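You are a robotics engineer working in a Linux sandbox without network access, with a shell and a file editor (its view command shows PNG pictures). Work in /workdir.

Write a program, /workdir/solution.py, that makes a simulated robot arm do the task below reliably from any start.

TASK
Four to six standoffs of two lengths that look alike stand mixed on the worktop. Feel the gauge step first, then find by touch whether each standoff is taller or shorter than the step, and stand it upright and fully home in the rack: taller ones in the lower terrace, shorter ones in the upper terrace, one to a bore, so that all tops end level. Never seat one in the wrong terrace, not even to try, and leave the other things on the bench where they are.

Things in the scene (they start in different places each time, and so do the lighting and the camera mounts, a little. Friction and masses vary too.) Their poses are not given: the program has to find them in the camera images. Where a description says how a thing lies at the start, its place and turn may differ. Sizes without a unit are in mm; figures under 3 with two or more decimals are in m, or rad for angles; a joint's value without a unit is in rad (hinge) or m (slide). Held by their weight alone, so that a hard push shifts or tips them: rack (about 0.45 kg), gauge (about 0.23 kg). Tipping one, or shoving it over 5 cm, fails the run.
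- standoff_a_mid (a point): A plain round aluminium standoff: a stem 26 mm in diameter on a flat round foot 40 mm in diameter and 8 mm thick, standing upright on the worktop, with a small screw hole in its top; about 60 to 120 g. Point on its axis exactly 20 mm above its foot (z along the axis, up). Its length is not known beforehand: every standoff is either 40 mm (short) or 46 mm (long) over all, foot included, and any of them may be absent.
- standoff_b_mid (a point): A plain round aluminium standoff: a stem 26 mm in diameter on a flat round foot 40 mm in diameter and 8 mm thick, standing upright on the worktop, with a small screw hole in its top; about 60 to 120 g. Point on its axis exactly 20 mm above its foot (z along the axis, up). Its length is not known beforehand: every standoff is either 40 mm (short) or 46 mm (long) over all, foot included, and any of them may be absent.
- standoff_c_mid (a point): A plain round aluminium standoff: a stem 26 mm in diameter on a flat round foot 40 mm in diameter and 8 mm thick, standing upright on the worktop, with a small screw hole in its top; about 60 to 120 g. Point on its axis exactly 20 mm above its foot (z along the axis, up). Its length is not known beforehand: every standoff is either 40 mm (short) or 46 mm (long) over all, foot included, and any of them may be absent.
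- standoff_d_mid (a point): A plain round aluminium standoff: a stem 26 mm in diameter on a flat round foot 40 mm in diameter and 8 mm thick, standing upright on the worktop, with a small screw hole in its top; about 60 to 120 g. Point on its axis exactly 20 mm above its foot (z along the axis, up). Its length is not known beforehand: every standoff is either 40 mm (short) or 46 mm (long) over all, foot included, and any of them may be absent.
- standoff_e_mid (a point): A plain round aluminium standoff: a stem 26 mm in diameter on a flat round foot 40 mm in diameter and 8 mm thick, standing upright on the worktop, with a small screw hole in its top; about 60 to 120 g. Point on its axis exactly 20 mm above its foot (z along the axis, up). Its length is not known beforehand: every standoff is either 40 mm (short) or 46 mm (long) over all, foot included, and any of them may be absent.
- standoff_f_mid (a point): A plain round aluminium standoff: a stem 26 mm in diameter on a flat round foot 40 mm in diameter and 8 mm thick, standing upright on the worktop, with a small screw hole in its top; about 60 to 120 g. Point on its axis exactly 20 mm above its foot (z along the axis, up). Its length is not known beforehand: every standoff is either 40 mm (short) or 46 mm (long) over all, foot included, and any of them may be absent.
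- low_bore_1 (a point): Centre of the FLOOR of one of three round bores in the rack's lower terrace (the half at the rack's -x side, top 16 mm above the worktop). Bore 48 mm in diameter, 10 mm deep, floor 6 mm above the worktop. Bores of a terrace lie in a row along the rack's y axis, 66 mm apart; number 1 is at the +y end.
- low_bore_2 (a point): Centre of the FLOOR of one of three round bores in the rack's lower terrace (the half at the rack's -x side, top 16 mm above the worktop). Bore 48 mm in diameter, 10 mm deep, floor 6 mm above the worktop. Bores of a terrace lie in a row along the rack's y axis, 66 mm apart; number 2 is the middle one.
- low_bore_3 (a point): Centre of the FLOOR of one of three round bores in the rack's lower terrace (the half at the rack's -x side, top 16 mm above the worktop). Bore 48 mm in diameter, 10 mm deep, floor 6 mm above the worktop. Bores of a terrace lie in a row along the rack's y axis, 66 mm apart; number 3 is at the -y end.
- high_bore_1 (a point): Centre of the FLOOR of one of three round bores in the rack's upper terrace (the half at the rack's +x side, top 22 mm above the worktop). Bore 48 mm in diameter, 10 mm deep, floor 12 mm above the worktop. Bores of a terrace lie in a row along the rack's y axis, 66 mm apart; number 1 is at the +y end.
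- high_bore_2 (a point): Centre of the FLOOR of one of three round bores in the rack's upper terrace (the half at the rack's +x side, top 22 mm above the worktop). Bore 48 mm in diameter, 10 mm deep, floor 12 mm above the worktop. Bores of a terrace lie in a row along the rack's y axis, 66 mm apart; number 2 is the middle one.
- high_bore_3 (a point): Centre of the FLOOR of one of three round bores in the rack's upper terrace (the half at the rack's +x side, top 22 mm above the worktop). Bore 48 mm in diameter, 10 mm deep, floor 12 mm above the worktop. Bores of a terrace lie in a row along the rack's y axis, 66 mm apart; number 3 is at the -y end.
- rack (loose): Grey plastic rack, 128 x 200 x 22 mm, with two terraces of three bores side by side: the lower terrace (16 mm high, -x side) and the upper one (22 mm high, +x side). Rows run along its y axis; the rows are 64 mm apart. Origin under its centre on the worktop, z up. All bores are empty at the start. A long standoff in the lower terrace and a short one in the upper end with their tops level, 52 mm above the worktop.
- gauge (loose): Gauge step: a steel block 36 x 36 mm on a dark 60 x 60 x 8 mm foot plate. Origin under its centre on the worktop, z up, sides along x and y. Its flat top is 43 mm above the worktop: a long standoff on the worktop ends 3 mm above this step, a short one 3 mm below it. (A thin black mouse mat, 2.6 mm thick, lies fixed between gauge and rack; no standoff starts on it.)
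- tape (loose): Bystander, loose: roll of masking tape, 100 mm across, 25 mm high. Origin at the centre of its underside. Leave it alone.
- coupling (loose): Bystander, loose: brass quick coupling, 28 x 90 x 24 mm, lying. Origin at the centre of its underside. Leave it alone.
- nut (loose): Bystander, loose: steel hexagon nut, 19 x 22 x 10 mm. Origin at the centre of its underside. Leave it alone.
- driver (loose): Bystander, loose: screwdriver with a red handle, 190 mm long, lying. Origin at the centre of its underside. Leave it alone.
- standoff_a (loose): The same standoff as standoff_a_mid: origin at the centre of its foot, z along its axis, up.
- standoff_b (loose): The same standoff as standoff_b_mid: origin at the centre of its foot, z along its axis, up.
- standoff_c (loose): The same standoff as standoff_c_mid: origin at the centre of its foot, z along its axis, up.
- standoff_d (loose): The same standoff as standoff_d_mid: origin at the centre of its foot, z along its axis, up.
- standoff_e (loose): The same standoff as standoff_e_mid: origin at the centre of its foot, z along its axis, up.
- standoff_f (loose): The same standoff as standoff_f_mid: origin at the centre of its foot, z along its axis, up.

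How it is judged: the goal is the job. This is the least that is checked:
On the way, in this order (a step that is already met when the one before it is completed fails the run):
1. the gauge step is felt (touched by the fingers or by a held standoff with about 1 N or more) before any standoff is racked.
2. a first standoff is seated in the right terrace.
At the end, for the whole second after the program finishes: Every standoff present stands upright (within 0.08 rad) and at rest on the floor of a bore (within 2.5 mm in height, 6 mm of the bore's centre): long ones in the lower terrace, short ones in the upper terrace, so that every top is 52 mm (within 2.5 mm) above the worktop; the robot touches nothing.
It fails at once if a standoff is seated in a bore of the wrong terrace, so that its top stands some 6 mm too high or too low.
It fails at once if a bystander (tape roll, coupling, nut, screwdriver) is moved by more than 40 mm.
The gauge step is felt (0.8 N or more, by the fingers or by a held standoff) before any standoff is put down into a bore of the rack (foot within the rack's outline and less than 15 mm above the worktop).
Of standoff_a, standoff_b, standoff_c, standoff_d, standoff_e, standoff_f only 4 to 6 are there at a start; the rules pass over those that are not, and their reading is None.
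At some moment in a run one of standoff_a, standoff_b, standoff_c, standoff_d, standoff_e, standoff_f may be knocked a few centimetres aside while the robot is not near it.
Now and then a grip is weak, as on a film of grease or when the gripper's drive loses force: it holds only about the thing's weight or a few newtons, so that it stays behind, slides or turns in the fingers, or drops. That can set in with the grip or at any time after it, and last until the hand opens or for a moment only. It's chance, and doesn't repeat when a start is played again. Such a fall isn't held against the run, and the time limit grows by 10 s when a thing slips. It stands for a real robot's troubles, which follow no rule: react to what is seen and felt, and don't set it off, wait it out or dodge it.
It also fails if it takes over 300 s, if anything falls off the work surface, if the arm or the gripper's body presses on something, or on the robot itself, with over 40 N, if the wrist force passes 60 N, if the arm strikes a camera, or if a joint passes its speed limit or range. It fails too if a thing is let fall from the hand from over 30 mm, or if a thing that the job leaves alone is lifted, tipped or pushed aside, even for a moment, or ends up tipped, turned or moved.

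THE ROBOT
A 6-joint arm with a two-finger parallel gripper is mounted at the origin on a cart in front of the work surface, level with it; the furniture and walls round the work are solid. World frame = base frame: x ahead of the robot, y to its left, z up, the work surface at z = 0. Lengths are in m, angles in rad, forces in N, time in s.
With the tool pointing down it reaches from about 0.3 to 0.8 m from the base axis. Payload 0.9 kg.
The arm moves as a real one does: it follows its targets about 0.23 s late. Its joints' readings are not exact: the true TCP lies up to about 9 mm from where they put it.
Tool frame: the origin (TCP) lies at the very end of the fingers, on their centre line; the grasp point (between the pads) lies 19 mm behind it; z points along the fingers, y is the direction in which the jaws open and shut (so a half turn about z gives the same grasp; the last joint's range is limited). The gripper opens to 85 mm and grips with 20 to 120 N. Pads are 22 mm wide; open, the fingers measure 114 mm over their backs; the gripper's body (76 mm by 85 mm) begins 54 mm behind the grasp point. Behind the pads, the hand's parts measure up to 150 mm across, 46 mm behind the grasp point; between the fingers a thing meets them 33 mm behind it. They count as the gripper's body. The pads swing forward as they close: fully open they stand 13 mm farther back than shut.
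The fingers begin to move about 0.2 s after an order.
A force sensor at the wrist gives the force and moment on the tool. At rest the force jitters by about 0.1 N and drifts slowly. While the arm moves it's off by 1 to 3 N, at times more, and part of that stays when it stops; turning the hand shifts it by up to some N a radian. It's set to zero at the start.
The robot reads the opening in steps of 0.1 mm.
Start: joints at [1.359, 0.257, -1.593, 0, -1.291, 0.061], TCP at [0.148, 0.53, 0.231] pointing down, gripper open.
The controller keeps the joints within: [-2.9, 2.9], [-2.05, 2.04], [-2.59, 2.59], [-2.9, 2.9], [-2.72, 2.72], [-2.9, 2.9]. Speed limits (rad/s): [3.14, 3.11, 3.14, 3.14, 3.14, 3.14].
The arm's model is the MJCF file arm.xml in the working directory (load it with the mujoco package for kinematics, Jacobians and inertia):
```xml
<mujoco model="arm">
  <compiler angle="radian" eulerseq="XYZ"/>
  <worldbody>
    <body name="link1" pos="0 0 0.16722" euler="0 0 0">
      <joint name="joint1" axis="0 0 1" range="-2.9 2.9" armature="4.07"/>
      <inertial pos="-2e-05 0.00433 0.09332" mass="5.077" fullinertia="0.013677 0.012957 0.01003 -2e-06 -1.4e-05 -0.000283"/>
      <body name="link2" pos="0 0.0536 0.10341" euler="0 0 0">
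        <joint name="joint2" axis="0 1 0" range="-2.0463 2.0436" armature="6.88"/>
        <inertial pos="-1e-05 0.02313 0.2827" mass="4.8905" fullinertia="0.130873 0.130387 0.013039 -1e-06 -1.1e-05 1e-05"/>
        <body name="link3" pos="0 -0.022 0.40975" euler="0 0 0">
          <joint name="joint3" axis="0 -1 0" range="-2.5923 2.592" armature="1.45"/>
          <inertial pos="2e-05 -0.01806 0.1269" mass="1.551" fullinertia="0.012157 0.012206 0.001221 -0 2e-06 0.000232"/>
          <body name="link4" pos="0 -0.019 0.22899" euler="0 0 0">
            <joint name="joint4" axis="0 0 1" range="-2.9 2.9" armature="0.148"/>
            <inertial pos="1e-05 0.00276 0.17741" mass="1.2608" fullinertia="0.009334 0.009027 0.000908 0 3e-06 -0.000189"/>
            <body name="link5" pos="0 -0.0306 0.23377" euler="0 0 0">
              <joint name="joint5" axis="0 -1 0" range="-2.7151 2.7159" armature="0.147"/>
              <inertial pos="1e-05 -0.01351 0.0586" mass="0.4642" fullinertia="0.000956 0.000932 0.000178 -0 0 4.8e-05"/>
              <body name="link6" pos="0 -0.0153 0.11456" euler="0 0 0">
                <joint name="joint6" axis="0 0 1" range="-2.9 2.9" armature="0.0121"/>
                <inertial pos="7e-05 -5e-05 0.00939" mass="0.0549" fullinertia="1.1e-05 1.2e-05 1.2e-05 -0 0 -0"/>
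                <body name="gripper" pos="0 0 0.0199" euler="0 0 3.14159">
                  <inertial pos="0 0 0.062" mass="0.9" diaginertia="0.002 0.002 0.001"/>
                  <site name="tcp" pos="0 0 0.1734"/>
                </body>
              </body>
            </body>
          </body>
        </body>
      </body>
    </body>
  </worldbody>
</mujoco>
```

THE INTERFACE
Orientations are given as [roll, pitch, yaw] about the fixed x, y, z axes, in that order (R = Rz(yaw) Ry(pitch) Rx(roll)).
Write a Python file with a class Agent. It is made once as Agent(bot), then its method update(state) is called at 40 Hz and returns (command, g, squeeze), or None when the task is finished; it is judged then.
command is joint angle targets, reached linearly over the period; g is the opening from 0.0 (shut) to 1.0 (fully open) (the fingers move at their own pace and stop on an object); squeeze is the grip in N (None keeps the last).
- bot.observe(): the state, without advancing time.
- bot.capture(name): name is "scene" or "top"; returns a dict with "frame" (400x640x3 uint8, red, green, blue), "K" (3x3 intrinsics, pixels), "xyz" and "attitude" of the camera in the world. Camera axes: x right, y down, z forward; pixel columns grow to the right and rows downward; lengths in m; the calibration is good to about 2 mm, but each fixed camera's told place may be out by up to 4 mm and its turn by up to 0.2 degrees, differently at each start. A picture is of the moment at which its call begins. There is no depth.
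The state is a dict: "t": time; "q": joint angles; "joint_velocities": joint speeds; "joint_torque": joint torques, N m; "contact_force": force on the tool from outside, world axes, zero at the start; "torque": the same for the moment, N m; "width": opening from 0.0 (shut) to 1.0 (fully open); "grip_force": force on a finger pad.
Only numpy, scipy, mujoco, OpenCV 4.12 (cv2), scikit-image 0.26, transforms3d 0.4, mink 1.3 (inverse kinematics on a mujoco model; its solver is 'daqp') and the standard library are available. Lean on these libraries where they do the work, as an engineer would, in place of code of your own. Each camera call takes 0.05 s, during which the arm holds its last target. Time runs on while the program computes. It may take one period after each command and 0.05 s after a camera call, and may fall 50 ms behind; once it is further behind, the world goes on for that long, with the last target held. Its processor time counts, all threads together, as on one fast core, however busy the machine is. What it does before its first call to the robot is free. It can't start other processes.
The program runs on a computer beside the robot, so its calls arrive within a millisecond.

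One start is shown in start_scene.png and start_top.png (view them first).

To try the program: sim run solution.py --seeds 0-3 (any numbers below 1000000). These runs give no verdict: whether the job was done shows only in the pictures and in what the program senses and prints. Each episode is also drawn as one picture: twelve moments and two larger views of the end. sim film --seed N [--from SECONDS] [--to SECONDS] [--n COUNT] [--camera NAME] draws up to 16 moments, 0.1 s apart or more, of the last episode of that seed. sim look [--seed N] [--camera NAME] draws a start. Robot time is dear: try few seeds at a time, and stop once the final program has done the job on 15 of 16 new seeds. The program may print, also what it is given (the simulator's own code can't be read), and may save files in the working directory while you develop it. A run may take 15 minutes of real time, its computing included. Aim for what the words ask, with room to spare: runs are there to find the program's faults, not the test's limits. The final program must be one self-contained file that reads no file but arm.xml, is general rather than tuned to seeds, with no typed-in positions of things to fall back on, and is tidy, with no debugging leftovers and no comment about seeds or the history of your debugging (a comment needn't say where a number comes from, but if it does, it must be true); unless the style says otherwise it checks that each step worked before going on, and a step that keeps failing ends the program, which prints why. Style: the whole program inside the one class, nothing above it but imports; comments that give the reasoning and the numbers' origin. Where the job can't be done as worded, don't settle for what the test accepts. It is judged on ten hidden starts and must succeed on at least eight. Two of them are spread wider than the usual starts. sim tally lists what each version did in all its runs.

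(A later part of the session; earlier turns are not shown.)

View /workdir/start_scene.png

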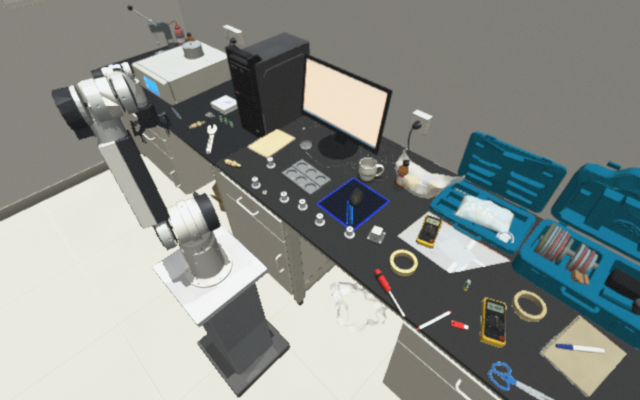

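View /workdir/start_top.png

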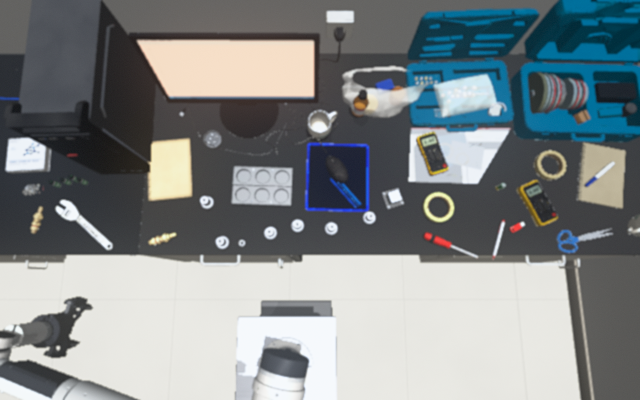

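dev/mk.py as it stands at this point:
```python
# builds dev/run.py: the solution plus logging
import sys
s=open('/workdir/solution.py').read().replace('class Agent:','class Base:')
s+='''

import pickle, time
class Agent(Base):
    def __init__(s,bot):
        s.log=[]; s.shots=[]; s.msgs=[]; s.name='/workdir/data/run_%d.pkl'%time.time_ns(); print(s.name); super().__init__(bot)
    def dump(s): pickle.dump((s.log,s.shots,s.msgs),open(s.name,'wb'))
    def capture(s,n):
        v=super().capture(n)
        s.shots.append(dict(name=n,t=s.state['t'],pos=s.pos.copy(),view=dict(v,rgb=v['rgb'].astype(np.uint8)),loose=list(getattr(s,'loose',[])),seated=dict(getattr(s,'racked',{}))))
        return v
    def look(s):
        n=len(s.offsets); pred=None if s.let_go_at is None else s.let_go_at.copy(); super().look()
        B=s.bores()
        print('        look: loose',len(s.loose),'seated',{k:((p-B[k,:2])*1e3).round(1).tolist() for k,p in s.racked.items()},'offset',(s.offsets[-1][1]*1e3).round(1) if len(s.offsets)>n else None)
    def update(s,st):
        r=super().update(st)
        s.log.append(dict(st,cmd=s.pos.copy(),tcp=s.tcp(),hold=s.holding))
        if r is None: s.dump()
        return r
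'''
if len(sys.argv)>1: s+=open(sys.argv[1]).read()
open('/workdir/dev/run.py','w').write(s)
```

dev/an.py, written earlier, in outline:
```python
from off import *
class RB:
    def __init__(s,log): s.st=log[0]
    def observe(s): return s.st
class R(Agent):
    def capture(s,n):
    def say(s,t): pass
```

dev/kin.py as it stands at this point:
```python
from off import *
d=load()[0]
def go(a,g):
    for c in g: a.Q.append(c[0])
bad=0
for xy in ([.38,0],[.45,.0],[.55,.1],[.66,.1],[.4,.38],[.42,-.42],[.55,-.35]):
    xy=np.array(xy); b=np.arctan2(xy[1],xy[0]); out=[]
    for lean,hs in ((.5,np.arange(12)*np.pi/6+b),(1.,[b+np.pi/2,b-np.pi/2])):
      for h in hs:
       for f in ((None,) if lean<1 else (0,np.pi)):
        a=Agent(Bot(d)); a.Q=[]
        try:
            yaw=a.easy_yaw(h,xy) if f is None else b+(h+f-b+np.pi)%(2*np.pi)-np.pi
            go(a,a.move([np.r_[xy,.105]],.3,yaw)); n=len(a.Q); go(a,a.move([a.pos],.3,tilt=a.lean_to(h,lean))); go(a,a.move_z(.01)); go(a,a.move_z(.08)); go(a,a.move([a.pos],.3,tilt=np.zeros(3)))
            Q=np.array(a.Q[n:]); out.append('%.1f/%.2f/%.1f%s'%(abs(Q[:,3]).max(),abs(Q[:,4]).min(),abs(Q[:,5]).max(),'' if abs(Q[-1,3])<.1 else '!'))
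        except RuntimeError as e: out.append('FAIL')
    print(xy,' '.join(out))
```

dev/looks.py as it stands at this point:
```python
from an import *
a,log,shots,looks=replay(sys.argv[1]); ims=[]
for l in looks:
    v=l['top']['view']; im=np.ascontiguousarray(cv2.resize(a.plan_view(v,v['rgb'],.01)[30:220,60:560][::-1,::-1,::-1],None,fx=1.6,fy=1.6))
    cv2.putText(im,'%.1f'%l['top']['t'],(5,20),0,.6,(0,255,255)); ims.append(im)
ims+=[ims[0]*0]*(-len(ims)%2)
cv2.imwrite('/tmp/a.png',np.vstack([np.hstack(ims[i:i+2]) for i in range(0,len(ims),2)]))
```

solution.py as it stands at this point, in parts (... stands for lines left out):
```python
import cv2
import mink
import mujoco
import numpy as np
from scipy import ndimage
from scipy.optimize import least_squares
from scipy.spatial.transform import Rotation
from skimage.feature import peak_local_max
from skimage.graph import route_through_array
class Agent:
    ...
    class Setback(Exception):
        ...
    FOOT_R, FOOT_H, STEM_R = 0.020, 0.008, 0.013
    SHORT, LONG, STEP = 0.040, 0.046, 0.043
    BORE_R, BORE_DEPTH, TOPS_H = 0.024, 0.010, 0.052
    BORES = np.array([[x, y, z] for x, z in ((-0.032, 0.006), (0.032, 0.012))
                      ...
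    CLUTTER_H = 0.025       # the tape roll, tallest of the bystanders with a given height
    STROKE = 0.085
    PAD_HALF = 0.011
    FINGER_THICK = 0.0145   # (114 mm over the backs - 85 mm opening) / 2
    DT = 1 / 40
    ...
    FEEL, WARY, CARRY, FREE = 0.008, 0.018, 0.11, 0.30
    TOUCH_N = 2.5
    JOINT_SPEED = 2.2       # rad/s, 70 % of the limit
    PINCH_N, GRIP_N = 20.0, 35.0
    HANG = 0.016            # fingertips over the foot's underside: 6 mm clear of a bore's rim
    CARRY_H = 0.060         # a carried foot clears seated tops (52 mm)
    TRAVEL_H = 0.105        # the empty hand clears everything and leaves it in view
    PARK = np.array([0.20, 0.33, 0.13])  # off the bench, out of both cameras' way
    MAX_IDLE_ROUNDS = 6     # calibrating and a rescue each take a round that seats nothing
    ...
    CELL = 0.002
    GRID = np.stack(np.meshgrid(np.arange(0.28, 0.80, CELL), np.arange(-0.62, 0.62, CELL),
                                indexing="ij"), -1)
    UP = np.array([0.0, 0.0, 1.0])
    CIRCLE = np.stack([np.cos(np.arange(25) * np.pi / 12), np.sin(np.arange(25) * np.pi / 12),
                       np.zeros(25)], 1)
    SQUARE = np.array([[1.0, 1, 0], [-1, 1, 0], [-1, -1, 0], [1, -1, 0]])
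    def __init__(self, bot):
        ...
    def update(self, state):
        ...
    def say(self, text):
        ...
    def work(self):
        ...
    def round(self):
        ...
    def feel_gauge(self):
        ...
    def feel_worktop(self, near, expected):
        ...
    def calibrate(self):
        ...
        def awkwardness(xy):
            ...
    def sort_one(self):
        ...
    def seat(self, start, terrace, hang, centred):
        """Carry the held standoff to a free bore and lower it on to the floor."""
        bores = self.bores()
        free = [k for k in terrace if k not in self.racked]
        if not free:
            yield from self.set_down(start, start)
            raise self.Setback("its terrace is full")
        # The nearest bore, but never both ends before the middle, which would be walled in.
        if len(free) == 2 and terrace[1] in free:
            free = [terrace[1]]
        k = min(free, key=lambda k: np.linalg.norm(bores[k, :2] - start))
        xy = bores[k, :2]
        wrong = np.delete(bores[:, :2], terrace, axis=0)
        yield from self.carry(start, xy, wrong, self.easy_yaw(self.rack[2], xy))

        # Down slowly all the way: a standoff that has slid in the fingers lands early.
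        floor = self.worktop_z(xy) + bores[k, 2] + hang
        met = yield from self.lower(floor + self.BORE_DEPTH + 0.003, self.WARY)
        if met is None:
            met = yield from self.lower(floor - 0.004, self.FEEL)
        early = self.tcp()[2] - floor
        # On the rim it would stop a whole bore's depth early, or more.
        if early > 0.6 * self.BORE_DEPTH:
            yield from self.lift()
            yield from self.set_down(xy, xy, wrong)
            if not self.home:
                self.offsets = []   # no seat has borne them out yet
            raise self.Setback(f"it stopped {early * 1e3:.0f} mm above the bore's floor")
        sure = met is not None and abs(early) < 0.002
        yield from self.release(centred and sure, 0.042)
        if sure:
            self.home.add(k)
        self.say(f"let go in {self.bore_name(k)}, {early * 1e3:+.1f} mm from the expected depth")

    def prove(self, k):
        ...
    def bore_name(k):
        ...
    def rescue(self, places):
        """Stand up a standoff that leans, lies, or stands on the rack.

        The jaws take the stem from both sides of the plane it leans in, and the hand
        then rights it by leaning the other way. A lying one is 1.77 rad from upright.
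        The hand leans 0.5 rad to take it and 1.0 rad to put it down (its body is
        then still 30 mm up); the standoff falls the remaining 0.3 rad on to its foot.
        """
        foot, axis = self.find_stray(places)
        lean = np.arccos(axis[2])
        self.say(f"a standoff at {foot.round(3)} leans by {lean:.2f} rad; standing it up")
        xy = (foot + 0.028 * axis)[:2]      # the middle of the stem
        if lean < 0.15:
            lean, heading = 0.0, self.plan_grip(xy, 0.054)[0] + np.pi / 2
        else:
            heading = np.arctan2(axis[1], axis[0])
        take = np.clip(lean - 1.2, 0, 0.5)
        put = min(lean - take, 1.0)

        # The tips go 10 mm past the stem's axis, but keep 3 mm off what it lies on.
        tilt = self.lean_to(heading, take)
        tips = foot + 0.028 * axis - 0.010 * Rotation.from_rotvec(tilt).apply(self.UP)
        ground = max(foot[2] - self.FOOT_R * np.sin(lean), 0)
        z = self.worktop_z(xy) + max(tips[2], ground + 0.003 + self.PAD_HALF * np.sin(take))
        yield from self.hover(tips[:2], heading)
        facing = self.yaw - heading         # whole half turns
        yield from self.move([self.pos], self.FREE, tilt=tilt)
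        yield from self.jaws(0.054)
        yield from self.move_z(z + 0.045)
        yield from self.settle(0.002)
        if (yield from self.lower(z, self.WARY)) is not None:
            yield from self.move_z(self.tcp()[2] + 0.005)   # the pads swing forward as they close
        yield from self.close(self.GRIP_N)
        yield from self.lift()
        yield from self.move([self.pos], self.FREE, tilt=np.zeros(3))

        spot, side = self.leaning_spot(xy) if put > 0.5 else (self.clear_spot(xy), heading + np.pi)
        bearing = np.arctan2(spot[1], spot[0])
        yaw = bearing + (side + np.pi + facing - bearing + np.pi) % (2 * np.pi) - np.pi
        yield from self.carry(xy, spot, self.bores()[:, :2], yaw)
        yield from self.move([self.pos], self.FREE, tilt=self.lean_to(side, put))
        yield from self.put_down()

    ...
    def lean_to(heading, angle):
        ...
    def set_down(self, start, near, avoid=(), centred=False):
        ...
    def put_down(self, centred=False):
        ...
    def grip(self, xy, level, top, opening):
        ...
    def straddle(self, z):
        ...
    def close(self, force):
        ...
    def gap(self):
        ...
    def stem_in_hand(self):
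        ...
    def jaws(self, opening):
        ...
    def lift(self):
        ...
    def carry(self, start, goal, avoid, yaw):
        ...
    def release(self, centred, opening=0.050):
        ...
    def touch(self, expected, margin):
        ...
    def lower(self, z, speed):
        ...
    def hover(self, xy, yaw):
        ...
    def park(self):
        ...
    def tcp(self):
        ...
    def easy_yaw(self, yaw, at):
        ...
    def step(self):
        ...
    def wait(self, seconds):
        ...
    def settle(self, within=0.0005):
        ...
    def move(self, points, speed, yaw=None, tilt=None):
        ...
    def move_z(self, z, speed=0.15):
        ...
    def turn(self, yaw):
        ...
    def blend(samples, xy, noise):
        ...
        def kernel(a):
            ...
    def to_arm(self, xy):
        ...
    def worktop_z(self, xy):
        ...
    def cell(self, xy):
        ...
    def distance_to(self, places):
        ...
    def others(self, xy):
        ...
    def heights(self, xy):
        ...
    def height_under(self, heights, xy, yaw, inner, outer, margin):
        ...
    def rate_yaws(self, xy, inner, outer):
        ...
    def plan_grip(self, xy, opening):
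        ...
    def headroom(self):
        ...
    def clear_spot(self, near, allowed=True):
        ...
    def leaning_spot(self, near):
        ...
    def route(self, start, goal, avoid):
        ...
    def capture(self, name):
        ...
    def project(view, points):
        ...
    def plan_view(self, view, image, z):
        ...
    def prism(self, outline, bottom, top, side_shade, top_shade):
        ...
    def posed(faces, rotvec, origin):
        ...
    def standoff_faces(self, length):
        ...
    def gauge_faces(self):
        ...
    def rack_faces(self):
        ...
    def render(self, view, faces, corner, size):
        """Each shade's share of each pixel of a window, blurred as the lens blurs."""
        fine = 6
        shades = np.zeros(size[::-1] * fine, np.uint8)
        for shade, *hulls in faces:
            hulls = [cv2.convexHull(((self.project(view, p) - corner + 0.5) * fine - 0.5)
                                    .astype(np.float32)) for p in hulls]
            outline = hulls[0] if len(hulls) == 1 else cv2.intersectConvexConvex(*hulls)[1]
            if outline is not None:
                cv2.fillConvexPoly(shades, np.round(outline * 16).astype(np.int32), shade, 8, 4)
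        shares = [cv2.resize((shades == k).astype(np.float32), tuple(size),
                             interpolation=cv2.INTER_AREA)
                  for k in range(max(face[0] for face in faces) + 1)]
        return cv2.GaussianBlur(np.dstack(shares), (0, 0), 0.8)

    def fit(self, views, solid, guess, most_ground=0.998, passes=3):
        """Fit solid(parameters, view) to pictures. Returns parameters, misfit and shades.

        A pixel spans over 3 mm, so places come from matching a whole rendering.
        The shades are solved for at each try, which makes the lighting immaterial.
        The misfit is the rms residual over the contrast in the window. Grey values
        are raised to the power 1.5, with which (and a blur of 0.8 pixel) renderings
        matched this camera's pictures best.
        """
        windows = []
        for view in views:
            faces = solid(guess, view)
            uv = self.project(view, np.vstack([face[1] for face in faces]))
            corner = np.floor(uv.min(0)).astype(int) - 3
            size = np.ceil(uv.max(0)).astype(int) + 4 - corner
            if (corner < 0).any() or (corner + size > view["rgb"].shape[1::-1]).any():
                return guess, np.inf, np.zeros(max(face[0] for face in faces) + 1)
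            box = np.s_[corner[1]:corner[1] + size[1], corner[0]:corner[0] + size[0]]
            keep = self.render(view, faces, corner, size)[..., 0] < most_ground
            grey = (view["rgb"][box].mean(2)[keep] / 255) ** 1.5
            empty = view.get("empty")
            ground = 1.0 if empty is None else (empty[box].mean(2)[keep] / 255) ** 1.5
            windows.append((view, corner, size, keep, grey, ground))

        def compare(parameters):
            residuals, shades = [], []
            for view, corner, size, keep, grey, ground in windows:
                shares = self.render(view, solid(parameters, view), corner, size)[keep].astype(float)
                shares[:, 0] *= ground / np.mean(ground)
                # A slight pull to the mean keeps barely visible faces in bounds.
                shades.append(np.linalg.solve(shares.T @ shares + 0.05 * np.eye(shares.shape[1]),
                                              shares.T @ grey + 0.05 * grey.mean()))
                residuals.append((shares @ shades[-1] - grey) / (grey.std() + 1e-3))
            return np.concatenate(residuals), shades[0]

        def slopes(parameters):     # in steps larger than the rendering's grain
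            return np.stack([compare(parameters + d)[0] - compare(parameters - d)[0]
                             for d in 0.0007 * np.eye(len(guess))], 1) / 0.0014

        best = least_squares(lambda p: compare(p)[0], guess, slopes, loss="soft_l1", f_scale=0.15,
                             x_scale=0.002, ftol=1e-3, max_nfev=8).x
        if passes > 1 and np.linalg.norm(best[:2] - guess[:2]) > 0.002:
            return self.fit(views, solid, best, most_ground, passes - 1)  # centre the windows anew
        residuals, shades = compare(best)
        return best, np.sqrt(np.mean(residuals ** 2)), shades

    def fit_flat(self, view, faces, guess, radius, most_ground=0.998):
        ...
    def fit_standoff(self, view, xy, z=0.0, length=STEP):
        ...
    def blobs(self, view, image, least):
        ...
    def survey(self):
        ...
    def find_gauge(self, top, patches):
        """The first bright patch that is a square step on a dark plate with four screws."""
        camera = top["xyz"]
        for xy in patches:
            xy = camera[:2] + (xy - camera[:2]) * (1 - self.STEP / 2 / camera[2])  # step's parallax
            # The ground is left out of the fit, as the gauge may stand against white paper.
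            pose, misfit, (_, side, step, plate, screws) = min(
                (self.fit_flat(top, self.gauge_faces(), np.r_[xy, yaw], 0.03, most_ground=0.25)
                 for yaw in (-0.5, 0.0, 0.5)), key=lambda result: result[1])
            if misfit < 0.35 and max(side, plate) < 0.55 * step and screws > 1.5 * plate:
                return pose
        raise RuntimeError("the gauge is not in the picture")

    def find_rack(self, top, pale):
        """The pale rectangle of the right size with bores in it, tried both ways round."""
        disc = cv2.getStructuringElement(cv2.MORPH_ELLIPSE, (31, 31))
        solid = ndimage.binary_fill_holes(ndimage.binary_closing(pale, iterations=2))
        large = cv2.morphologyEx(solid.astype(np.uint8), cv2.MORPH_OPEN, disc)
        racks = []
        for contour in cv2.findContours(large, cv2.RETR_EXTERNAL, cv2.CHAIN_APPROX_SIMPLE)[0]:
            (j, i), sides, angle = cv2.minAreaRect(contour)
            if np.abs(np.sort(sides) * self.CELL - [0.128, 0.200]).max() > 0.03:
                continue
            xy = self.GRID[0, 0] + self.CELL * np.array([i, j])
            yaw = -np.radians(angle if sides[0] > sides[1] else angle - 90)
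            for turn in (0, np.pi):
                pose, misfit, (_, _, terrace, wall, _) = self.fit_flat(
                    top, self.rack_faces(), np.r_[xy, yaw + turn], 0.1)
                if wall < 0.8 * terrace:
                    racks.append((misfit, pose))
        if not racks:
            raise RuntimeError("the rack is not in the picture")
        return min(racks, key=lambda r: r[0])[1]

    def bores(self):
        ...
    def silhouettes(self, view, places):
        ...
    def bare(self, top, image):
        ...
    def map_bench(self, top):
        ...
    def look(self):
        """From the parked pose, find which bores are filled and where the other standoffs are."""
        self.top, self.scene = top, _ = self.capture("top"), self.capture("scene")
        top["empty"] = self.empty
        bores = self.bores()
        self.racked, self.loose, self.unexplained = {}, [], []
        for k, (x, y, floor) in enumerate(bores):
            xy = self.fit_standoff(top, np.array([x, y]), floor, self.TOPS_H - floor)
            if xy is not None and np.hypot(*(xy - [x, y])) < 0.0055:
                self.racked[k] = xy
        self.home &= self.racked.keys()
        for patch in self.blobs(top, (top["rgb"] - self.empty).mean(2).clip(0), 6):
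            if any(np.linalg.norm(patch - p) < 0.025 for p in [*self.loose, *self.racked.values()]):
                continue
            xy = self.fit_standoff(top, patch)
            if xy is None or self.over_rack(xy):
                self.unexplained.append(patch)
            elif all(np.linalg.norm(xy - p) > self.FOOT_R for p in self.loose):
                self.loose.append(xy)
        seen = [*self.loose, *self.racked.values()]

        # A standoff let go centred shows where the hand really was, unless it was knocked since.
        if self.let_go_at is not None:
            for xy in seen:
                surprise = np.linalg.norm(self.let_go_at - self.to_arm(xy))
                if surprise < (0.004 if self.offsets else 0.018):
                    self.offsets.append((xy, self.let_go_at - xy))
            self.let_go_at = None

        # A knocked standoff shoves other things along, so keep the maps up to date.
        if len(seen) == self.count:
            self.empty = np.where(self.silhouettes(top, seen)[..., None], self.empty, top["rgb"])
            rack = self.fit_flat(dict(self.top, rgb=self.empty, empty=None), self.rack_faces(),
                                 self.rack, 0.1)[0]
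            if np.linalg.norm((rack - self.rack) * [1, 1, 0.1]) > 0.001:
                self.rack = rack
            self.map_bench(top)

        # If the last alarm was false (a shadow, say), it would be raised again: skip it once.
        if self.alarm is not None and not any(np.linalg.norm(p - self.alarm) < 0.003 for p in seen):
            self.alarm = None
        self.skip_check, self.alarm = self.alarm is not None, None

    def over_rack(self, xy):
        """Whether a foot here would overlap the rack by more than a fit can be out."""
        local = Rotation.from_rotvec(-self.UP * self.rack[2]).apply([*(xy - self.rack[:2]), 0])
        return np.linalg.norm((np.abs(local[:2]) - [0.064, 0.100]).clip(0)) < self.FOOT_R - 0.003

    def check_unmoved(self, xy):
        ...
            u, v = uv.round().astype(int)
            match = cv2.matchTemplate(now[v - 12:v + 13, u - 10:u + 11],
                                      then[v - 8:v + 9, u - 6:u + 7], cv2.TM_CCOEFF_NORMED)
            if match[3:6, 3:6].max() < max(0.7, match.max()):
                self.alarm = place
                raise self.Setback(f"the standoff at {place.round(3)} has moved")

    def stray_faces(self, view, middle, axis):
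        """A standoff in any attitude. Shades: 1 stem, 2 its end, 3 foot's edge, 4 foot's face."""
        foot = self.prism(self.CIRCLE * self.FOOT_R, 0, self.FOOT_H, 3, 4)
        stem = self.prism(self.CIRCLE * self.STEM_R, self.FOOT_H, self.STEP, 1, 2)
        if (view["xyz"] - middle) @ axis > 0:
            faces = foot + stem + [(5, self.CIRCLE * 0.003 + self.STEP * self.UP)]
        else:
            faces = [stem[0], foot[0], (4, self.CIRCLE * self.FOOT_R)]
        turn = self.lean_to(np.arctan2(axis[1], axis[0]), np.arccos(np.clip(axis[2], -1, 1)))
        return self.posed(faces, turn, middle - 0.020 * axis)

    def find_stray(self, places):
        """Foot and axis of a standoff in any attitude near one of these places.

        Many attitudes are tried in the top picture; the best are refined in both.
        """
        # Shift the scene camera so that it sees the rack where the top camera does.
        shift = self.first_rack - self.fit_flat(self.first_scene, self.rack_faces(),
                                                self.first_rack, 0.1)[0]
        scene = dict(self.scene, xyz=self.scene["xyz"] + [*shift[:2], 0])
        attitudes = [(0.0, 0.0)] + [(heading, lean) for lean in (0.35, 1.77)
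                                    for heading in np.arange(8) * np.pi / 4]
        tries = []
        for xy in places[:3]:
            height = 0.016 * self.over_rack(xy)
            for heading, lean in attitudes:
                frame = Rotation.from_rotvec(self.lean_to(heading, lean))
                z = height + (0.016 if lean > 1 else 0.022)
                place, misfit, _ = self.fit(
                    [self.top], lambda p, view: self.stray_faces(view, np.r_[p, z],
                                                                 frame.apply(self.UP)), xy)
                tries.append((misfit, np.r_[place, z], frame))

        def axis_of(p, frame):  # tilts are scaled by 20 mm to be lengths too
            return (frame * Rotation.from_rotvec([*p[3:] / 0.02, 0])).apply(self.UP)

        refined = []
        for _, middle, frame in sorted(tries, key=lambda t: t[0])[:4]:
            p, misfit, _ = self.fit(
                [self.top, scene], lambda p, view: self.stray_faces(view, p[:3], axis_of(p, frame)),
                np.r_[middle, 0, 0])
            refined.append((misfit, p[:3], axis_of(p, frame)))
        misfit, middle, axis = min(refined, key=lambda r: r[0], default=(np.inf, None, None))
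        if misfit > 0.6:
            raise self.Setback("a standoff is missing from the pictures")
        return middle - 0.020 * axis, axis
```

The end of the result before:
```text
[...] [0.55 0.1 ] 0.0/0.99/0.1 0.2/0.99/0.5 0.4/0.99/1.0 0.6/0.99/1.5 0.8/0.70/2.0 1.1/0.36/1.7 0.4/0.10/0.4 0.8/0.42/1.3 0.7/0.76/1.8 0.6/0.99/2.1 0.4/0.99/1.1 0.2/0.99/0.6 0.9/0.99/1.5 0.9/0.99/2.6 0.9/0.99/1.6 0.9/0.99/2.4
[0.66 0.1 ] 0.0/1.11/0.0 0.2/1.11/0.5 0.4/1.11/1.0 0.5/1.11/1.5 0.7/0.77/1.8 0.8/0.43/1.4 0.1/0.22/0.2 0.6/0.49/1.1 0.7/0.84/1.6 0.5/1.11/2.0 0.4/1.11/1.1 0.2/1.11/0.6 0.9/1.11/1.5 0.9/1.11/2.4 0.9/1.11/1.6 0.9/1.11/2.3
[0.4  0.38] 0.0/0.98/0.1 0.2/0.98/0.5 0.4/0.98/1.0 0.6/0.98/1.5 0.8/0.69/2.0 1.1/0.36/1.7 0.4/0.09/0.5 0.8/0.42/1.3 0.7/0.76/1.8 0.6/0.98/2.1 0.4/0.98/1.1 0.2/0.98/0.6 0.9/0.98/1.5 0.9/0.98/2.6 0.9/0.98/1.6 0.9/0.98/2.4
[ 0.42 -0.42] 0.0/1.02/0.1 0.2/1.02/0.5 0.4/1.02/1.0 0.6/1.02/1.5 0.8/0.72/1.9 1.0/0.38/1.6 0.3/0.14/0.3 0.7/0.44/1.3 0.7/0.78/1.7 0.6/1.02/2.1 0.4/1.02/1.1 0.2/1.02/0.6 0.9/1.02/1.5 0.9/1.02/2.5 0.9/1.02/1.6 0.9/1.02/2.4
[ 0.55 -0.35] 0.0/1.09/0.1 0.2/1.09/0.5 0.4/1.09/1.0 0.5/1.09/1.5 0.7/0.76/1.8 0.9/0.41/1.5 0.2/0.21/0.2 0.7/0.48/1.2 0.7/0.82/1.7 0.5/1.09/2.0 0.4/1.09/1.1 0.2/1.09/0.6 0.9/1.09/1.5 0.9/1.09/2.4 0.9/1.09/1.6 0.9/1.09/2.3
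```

```bash
cd /workdir; python3 - <<'E'
s=open('solution.py').read()
s=s.replace('''        take = np.clip(lean - 1.2, 0, 0.5)
''','''        # Leaning far towards the base would straighten the wrist into its singularity.
        take = np.clip(lean - 1.2, 0, 0.37 + 0.13 * np.cos(heading - np.arctan2(xy[1], xy[0])))
''')
s=s.replace('''        The hand leans 0.5 rad to take it and 1.0 rad to put it down (its body is
        then still 30 mm up); the standoff falls the remaining 0.3 rad on to its foot.
''','''        The hand leans up to 0.5 rad to take it and 1.0 rad to put it down (its body is
        then still 30 mm up), and the standoff falls the rest of the way on to its foot.
''')
s=s.replace('''        bores = self.bores()
        self.racked, self.loose, self.unexplained = {}, [], []
        for k, (x, y, floor) in enumerate(bores):
            xy = self.fit_standoff(top, np.array([x, y]), floor, self.TOPS_H - floor)
            if xy is not None and np.hypot(*(xy - [x, y])) < 0.0055:
                self.racked[k] = xy
        self.home &= self.racked.keys()
        for patch in self.blobs(top, (top["rgb"] - self.empty).mean(2).clip(0), 6):
''','''        patches = self.blobs(top, (top["rgb"] - self.empty).mean(2).clip(0), 5)
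        self.racked, self.loose, self.unexplained = {}, [], []
        for k, bore in enumerate(self.bores()):
            xy = self.fit_standoff(top, bore[:2], bore[2], self.TOPS_H - bore[2])
            if xy is not None and np.linalg.norm(xy - bore[:2]) < 0.0055:
                self.racked[k] = xy
            elif k in self.home and any(np.linalg.norm(p - bore[:2]) < 0.012 for p in patches):
                self.racked[k] = bore[:2]   # a poor picture does not outweigh what was felt
                self.let_go_at = None
        self.home &= set(self.racked)
        for patch in patches:
''')
s=s.replace("self.racked[k] = bore[:2]   # a poor picture does not outweigh what was felt\n                self.let_go_at = None\n","self.racked[k] = bore[:2]   # a poor picture does not outweigh what was felt\n")
open('solution.py','w').write(s)
E
sed -i 's/go(a,a.move(\[a.pos\],.3,tilt=a.lean_to(h,lean)))/go(a,a.move([a.pos],.3,tilt=a.lean_to(h,lean if lean==1 else .37+.13*np.cos(h-b))))/' dev/kin.py; OMP_NUM_THREADS=1 python3 dev/kin.py | head -2
cat > dev/sab.py <<'E'
    def work(s):
        s.survey()
        plan=[['lie0','rim','edge','lie1','drop'],['lie2','top','lie3','rim','edge']][s.count%2]
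        for what in ['cal']+plan:
            for n in range(3):
                try:
                    if n==0 and what!='cal': yield from s.upset(what)
                    else: yield from s.round()
                except s.Setback as why: s.say('setback %s'%why)
                yield from s.park(); s.look(); s.dump()
                if len(s.loose)+len(s.home)==s.count and (n or what=='cal'): break
            if s.state['t']>245: break
    def upset(s,what):
        s.say('UPSET '+what)
        xy=min(s.loose,key=lambda p:np.linalg.norm(p-s.rack[:2])); level=s.worktop_z(xy)
        yield from s.hover(xy,s.plan_grip(xy,.05)[0])
        top=yield from s.touch(level+.043,.012); row=0 if top-level>.043 else 3
        yield from s.grip(xy,level,top,.05); yield from s.lift(); B=s.bores()
        if what.startswith('lie'):
            spot,side=s.leaning_spot(xy); yield from s.carry(xy,spot,[],s.easy_yaw(side,spot))
            yield from s.move([s.pos],.3,tilt=s.lean_to(side,1.0)); yield from s.settle(.002)
            yield from s.lower(s.worktop_z(spot)+.012,.018)
            yield from s.release(False); yield from s.wait(1.); return
        ex=np.array([np.cos(s.rack[2]),np.sin(s.rack[2])]); ey=np.array([-ex[1],ex[0]])
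        p={'rim':B[row+1,:2]+.009*ey,'edge':s.rack[:2]-.070*ex+.033*ey,'top':s.rack[:2]-.040*ex+.033*ey,'drop':B[row+1,:2]}[what]
        yield from s.carry(xy,p,[],s.easy_yaw(s.rack[2],p))
        yield from s.lower(s.pos[2]-.06+(.026 if what=='drop' else .01),.018); yield from s.release(False)
E
python3 dev/mk.py dev/sab.py; time sim run dev/run.py --seeds 2-3
```

```text
[0.38 0.  ] 0.0/0.89/0.1 0.2/0.89/0.4 0.3/0.89/1.0 0.5/0.80/1.5 0.6/0.59/1.8 0.4/0.44/1.1 0.1/0.40/0.2 0.3/0.47/0.8 0.5/0.63/1.6 0.5/0.85/2.1 0.4/0.89/1.1 0.2/0.89/0.6 0.8/0.89/1.5 0.8/0.89/2.8 0.8/0.89/1.7 0.8/0.89/2.7
[0.45 0.  ] 0.0/0.91/0.1 0.2/0.91/0.4 0.3/0.91/1.0 0.5/0.84/1.5 0.5/0.62/1.7 0.4/0.47/1.0 0.1/0.43/0.1 0.3/0.50/0.8 0.5/0.66/1.5 0.5/0.89/2.1 0.4/0.91/1.1 0.2/0.91/0.6 0.8/0.91/1.5 0.8/0.91/2.7 0.9/0.91/1.6 0.9/0.91/2.6
seed 2: ran (247.41 s, 15.61 s of it while the program computed)
  peaks (forces smoothed over 0.04 s; joint_speed as a share of its limit): {'wrist_N': 24.2, 'joint_speed': 0.59}
  printed:
    /workdir/data/run_1799224166673276030.pkl
    [  0.0 s] 6 standoffs; rack at [0.59  0.155 0.087], gauge at [ 0.527 -0.355  0.293]
    [  9.7 s] gauge step felt: 42.9 mm
            look: loose 6 seated {} offset [-0.8  3.3]
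    [ 29.0 s] UPSET lie0
            look: loose 5 seated {} offset None
    [ 54.4 s] a standoff at [0.425 0.169 0.011] leans by 0.40 rad; standing it up
    [ 61.7 s] setback the standoff slipped out of the fingers
            look: loose 5 seated {} offset None
    [ 63.9 s] a standoff at [0.373 0.215 0.029] leans by 1.79 rad; standing it up
    [ 72.3 s] setback the jaws closed to 0 mm, not on a stem
            look: loose 5 seated {} offset None
    [ 74.9 s] UPSET rim
            look: loose 4 seated {1: [-0.6, -0.6]} offset None
    [ 99.7 s] the standoff in bore 2 of the lower terrace is home
            look: loose 4 seated {1: [-1.0, -0.8]} offset None
    [101.7 s] a standoff at [0.4   0.267 0.015] leans by 1.27 rad; standing it up
            look: loose 4 seated {1: [-1.0, -0.8]} offset None
    [121.5 s] UPSET edge
            look: loose 3 seated {1: [-1.0, -0.7]} offset None
    [142.3 s] a standoff at [0.415 0.239 0.012] leans by 0.46 rad; standing it up
    [150.0 s] setback the jaws closed to 38 mm, not on a stem
            look: loose 3 seated {1: [-1.0, -0.8]} offset None
    [152.0 s] a standoff at [0.416 0.239 0.011] leans by 0.46 rad; standing it up
    [159.5 s] setback the jaws closed to 38 mm, not on a stem
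            look: loose 3 seated {1: [-1.0, -0.8]} offset None
    [161.6 s] UPSET lie1
            look: loose 2 seated {1: [-1.0, -0.7]} offset None
    [185.5 s] a standoff at [0.416 0.238 0.012] leans by 0.46 rad; standing it up
    [193.6 s] setback the jaws closed to 38 mm, not on a stem
            look: loose 2 seated {1: [-1.0, -0.8]} offset None
    [195.6 s] a standoff at [0.416 0.238 0.01 ] leans by 0.44 rad; standing it up
    [203.2 s] setback the jaws closed to 38 mm, not on a stem
            look: loose 2 seated {1: [-1.0, -0.8]} offset None
    [205.3 s] UPSET drop
            look: loose 1 seated {} offset None
    [225.1 s] a standoff at [0.417 0.238 0.012] leans by 0.47 rad; standing it up
    [233.3 s] setback the jaws closed to 38 mm, not on a stem
            look: loose 1 seated {} offset None
    [235.3 s] a standoff at [0.417 0.237 0.013] leans by 0.47 rad; standing it up
    [243.0 s] setback the jaws closed to 38 mm, not on a stem
            look: loose 1 seated {} offset None
seed 3: ran (230.06 s, 9.06 s of it while the program computed)
  peaks (forces smoothed over 0.04 s; joint_speed as a share of its limit): {'wrist_N': 21.42, 'joint_speed': 0.56}
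  printed:
    /workdir/data/run_1799224166804413672.pkl
    [  0.0 s] 5 standoffs; rack at [ 0.605  0.181 -0.174], gauge at [ 0.567 -0.339  0.186]
    [ 10.2 s] gauge step felt: 43.1 mm
            look: loose 5 seated {} offset [2.4 7.8]
    [ 29.6 s] UPSET lie2
            look: loose 4 seated {} offset None
    [ 54.9 s] a standoff at [0.484 0.141 0.029] leans by 1.82 rad; standing it up
            look: loose 5 seated {} offset None
    [ 77.8 s] UPSET top
            look: loose 4 seated {} offset None
    [ 97.7 s] a standoff at [0.572 0.219 0.018] leans by 0.01 rad; standing it up
            look: loose 5 seated {} offset None
    [114.2 s] UPSET lie3
            look: loose 4 seated {} offset None
    [139.5 s] a standoff at [0.491 0.183 0.029] leans by 1.79 rad; standing it up
            look: loose 5 seated {} offset None
    [162.2 s] UPSET rim
            look: loose 4 seated {1: [-1.3, 0.1]} offset None
    [186.5 s] the standoff in bore 2 of the lower terrace is home
            look: loose 4 seated {1: [-1.7, -0.2]} offset None
    [188.6 s] UPSET edge
            look: loose 3 seated {1: [-1.7, -0.2]} offset None
    [207.6 s] a standoff at [0.511 0.231 0.024] leans by 1.64 rad; standing it up
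            look: loose 4 seated {1: [-1.7, -0.2]} offset None
seed 2 drawn, picture: /workdir/pics/film_28_2.png
seed 3 drawn, picture: /workdir/pics/film_28_3.png
2 run

real	5m38.419s
user	0m0.026s
sys	0m0.008s
```

```bash
cd /workdir; cat > dev/strays.py <<'E'
from an import *
import glob
def cases(files):
  for f in files:
    a,log,shots,looks=replay(f)
    for l in looks[1:]:
        a.next=l; a.home=set(a.racked); a.look()
        if len(a.loose)+len(a.racked)<a.count: yield a,l
if __name__=='__main__':
  ims=[]
  for a,l in cases(sys.argv[1:]):
    print(round(l['top']['t'],1),np.array(a.unexplained).tolist())
    for p in a.unexplained[:3]:
      row=[]
      for v in (a.top,a.scene):
        u,w=a.project(v,np.r_[p,.015]).astype(int); row.append(cv2.resize(v['rgb'][w-14:w+14,u-14:u+14,::-1].astype(np.uint8),None,fx=6,fy=6,interpolation=cv2.INTER_CUBIC))
      im=np.hstack(row); cv2.putText(im,'%.0f'%l['top']['t'],(2,14),0,.5,(0,255,255)); ims.append(im)
  ims+=[ims[0]*0]*(-len(ims)%5)
  cv2.imwrite('/tmp/a.png',np.vstack([np.hstack(ims[i:i+5]) for i in range(0,len(ims),5)]))
E
OMP_NUM_THREADS=1 python3 dev/strays.py data/run_17992241666* data/run_17992241668* | cut -c1-150
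```

View /tmp/a.png

```text
54.4 [[0.42000000000000015, 0.1760000000000007]]
63.9 [[0.39400000000000013, 0.23400000000000076]]
74.9 [[0.3760000000000001, 0.2620000000000008]]
94.7 [[0.3760000000000001, 0.2620000000000008]]
101.7 [[0.3760000000000001, 0.2620000000000008]]
121.5 [[0.41400000000000015, 0.23600000000000076]]
142.3 [[0.41400000000000015, 0.23600000000000076], [0.4680000000000002, 0.18000000000000071]]
152.0 [[0.41400000000000015, 0.23600000000000076], [0.4680000000000002, 0.18000000000000071]]
161.6 [[0.41400000000000015, 0.23600000000000076], [0.4680000000000002, 0.18000000000000071]]
185.5 [[0.41400000000000015, 0.23600000000000076], [0.4680000000000002, 0.18000000000000071], [0.4720000000000002, 0.2660000000000008]]
195.6 [[0.41400000000000015, 0.23600000000000076], [0.4680000000000002, 0.18000000000000071], [0.4720000000000002, 0.2660000000000008]]
205.3 [[0.41400000000000015, 0.23400000000000076], [0.4680000000000002, 0.18000000000000071], [0.4720000000000002, 0.2660000000000008]]
225.1 [[0.41400000000000015, 0.23400000000000076], [0.4680000000000002, 0.18000000000000071], [0.4720000000000002, 0.2660000000000008], [0.57600000000
235.3 [[0.41600000000000015, 0.23400000000000076], [0.4680000000000002, 0.18000000000000071], [0.4720000000000002, 0.2660000000000008], [0.57600000000
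245.1 [[0.41600000000000015, 0.23400000000000076], [0.4680000000000002, 0.18000000000000071], [0.4720000000000002, 0.2660000000000008], [0.57600000000
54.9 [[0.4900000000000002, 0.12000000000000066]]
97.7 [[0.5820000000000003, 0.22800000000000076]]
139.5 [[0.5020000000000002, 0.1600000000000007]]
207.6 [[0.4900000000000002, 0.23400000000000076]]
```

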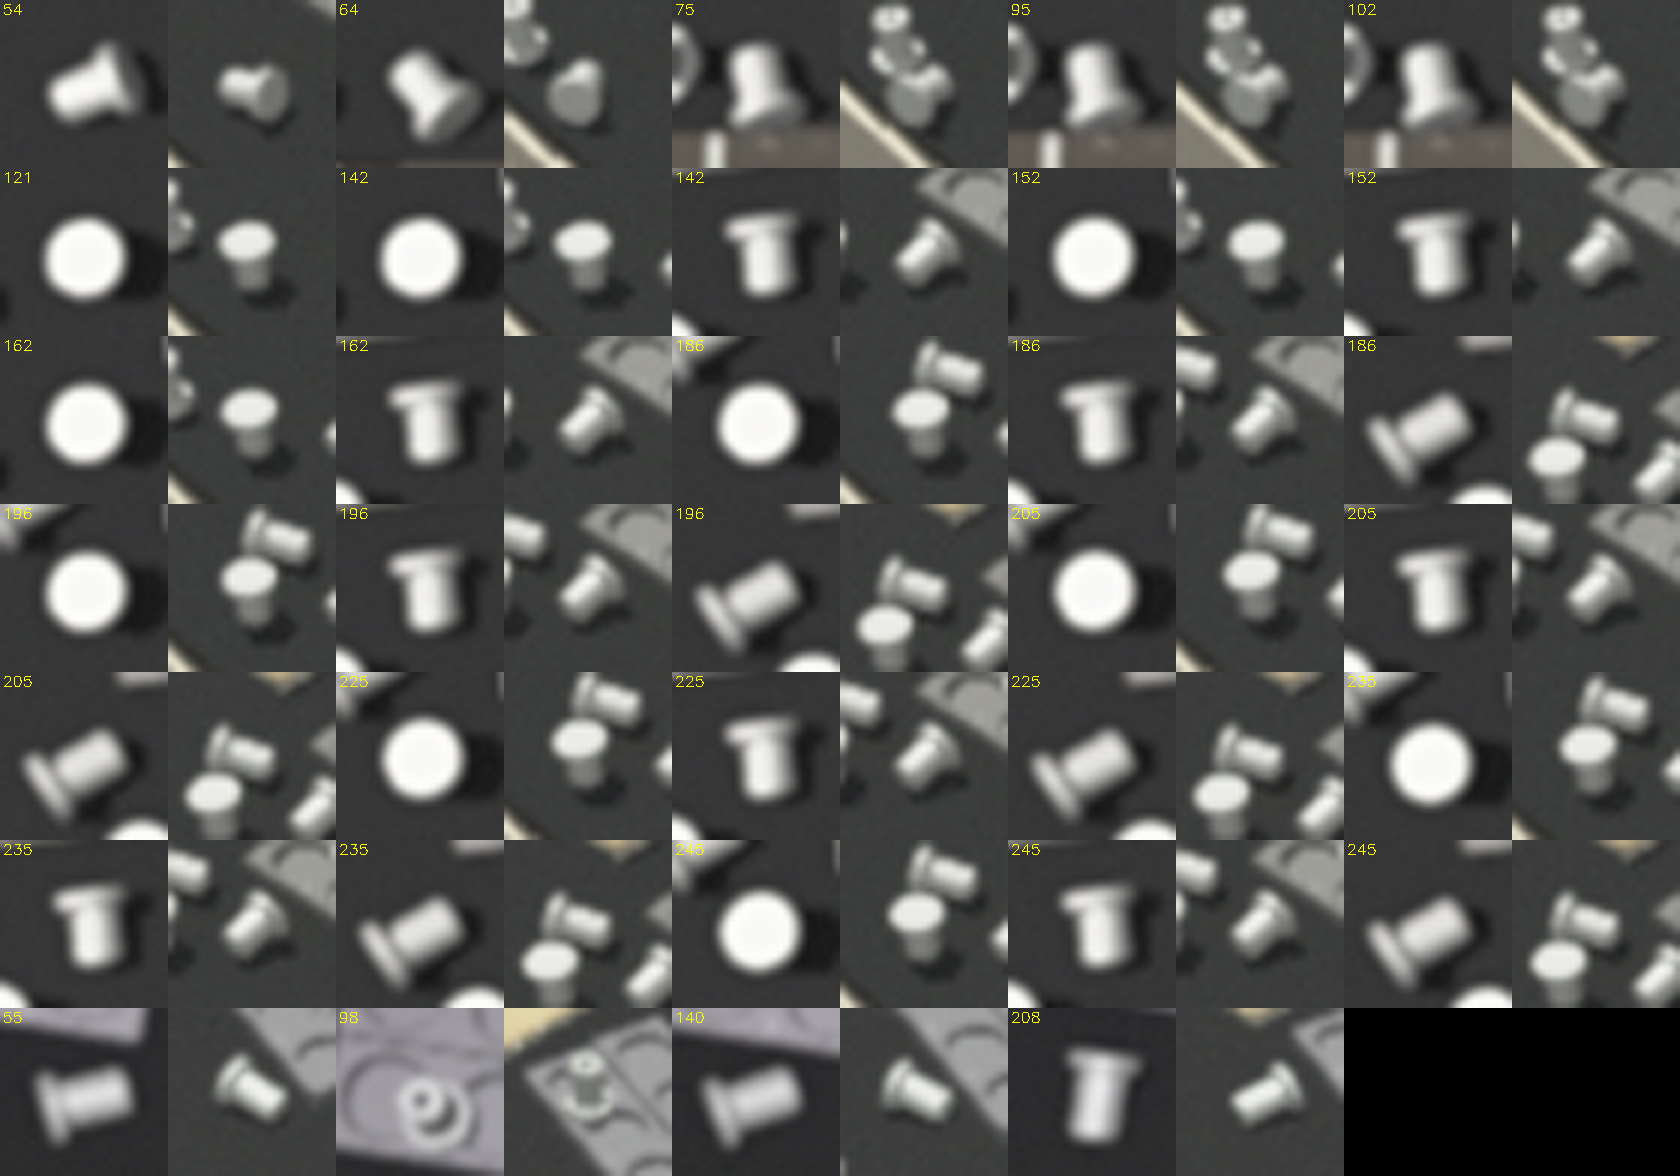

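```bash
cd /workdir; python3 - <<'E'
s=open('solution.py').read()
a=s.index("    def stray_faces")
s=s[:a]+'''    def stray_faces(self, view, middle, axis):
        """A standoff in any attitude. The light comes from above, so the shade numbers
        1 to 4 go by how far a facet looks up; 5 is the screw hole."""
        frame = Rotation.from_rotvec(self.lean_to(np.arctan2(axis[1], axis[0]),
                                                  np.arccos(np.clip(axis[2], -1, 1)))).as_matrix()
        ring, foot = self.CIRCLE[::2] @ frame.T, middle - 0.020 * axis
        sight = view["xyz"] - middle
        parts = []
        for radius, ends in ((self.FOOT_R, (0, self.FOOT_H)), (self.STEM_R, (self.FOOT_H, self.STEP))):
            low, high = (foot + 1.02 * radius * ring + h * axis for h in ends)
            facets = [(-axis, low), (axis, high)]
            facets += [((ring[k] + ring[k + 1]) / 2, np.vstack([low[k:k + 2], high[k:k + 2]]))
                       for k in range(12)]
            parts.append([(1 + int(np.searchsorted([0.35, 0.6, 0.85], normal[2])), points)
                          for normal, points in facets if normal @ sight > 0])
        if sight @ axis < 0:
            return parts[1] + parts[0]
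        return parts[0] + parts[1] + [(5, foot + 0.003 * ring + self.STEP * axis)]

    def find_stray(self, places):
        """Foot and axis of a standoff in any attitude near one of these places.

        On a flat it stands, lies (1.77 rad, resting on foot and tip) or stands on its
        head. Only at the rack can it lean anyhow, so only there are lean and height free.
        """
        # Shift the scene camera so that it sees the rack where the top camera does.
        shift = self.first_rack - self.fit_flat(self.first_scene, self.rack_faces(),
                                                self.first_rack, 0.1)[0]
        views = [self.top, dict(self.scene, xyz=self.scene["xyz"] + [*shift[:2], 0])]

        def pose(p):    # x, y, heading, lean, z of the middle; angles times 20 mm, to be lengths too
            axis = Rotation.from_rotvec(self.lean_to(*p[2:4] / 0.02)).apply(self.UP)
            return np.r_[p[:2], p[4]], axis

        def fit(views, start, free):
            def solid(p, view):
                return self.stray_faces(view, *pose(np.r_[p, start[free:]]))
            p, misfit, shades = self.fit(views, solid, start[:free])
            return misfit if shades[4] > shades[0] else np.inf, np.r_[p, start[free:]]

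        best = (0.6, None)
        for xy in places[:2]:
            at_rack = self.over_rack(xy)
            starts = [(0.0, 0.0, 0.020), (0.0, np.pi, 0.023)]
            for heading in np.arange(8) * np.pi / 4:
                starts += [(heading, 1.77, 0.016)] + [(heading, 0.35, 0.018)] * at_rack
            tries = sorted((fit(views[:1], np.r_[xy, 0.02 * heading, 0.02 * lean, z + 0.016 * at_rack], 3)
                            for heading, lean, z in starts), key=lambda t: t[0])
            best = min([best] + [fit(views, p, 5 if at_rack else 3) for _, p in tries[:4]],
                       key=lambda t: t[0])
        if best[1] is None:
            raise self.Setback("a standoff is missing from the pictures")
        middle, axis = pose(best[1])
        return middle - 0.020 * axis, axis
'''
s=s.replace('''        return np.linalg.norm((np.abs(local[:2]) - [0.064, 0.100]).clip(0)) < self.FOOT_R - 0.003
''','''        outside = np.linalg.norm((np.abs(local[:2]) - [0.064, 0.100]).clip(0))
        return bool(outside < self.FOOT_R - 0.003)
''')
s=s.replace('''                  for k in range(max(face[0] for face in faces) + 1)]
        return cv2.GaussianBlur''','''                  for k in range(max(5, *(face[0] for face in faces)) + 1)]
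        return cv2.GaussianBlur''')
s=s.replace("(_, side, step, plate, screws) = min(","(_, side, step, plate, screws, _) = min(").replace("(_, _, terrace, wall, _) =","(_, _, terrace, wall, *_) =")
s=s.replace("np.zeros(max(face[0] for face in faces) + 1)","np.zeros(12)").replace("screws, _) = min(","screws, *_) = min(")
open('solution.py','w').write(s)
E
cat > dev/strays2.py <<'E'
from strays import *
done=[]
for a,l in cases(sys.argv[1:]):
    for p in a.unexplained:
        if any(np.linalg.norm(p-q)<.005 for q in done): continue
        done.append(p); t=time.process_time(); rec=[]; f0=a.fit
        def f(v,*k,**kw):
            r=f0(v,*k,**kw)
            if len(v)==2 and len(k)==2: rec.append(round(r[1],2))
            return r
        a.fit=f
        try:
            foot,ax=a.find_stray([p]); print(round(l['top']['t']),p,foot,'lean %.2f head %.2f'%(np.arccos(ax[2]),np.arctan2(ax[1],ax[0])),np.array(rec),round(time.process_time()-t,1))
        except a.Setback as e: print(p,e,rec)
        del a.fit
E
OMP_NUM_THREADS=1 python3 dev/strays2.py data/run_17992241666* data/run_17992241668*
```

```text
54 [0.42  0.176] [0.427 0.155 0.02 ] lean 1.77 head 1.90 [0.14 0.14 0.14 0.47] 0.7
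64 [0.394 0.234] [0.375 0.218 0.02 ] lean 1.77 head 0.71 [0.21 0.21 0.21 0.52] 0.7
75 [0.376 0.262] [0.355 0.256 0.02 ] lean 1.77 head 0.28 [0.41 0.41 0.41 0.52] 0.7
121 [0.414 0.236] [0.41  0.231 0.043] lean 3.14 head 3.04 [0.15 0.5  0.56 0.6 ] 1.1
142 [0.468 0.18 ] [0.49  0.181 0.02 ] lean 1.77 head -3.03 [0.16 0.16 0.16 0.45] 0.9
186 [0.472 0.266] [0.455 0.291 0.02 ] lean 1.77 head -0.98 [0.54 0.54 0.54 0.52] 0.8
[0.576 0.168] a standoff is missing from the pictures [np.float64(0.79), np.float64(0.8), np.float64(0.82), np.float64(0.8)]
55 [0.49 0.12] [0.484 0.143 0.02 ] lean 1.77 head -1.31 [0.18 0.18 0.19 0.5 ] 0.6
98 [0.582 0.228] [0.572 0.219 0.018] lean 0.01 head 2.56 [0.39 0.75 0.79 0.75] 1.2
140 [0.502 0.16 ] [0.493 0.186 0.02 ] lean 1.77 head -1.20 [0.2  0.19 0.2  0.2 ] 0.7
208 [0.49  0.234] [0.512 0.23  0.02 ] lean 1.77 head 2.95 [0.18 0.18 0.18 0.46] 0.6
```

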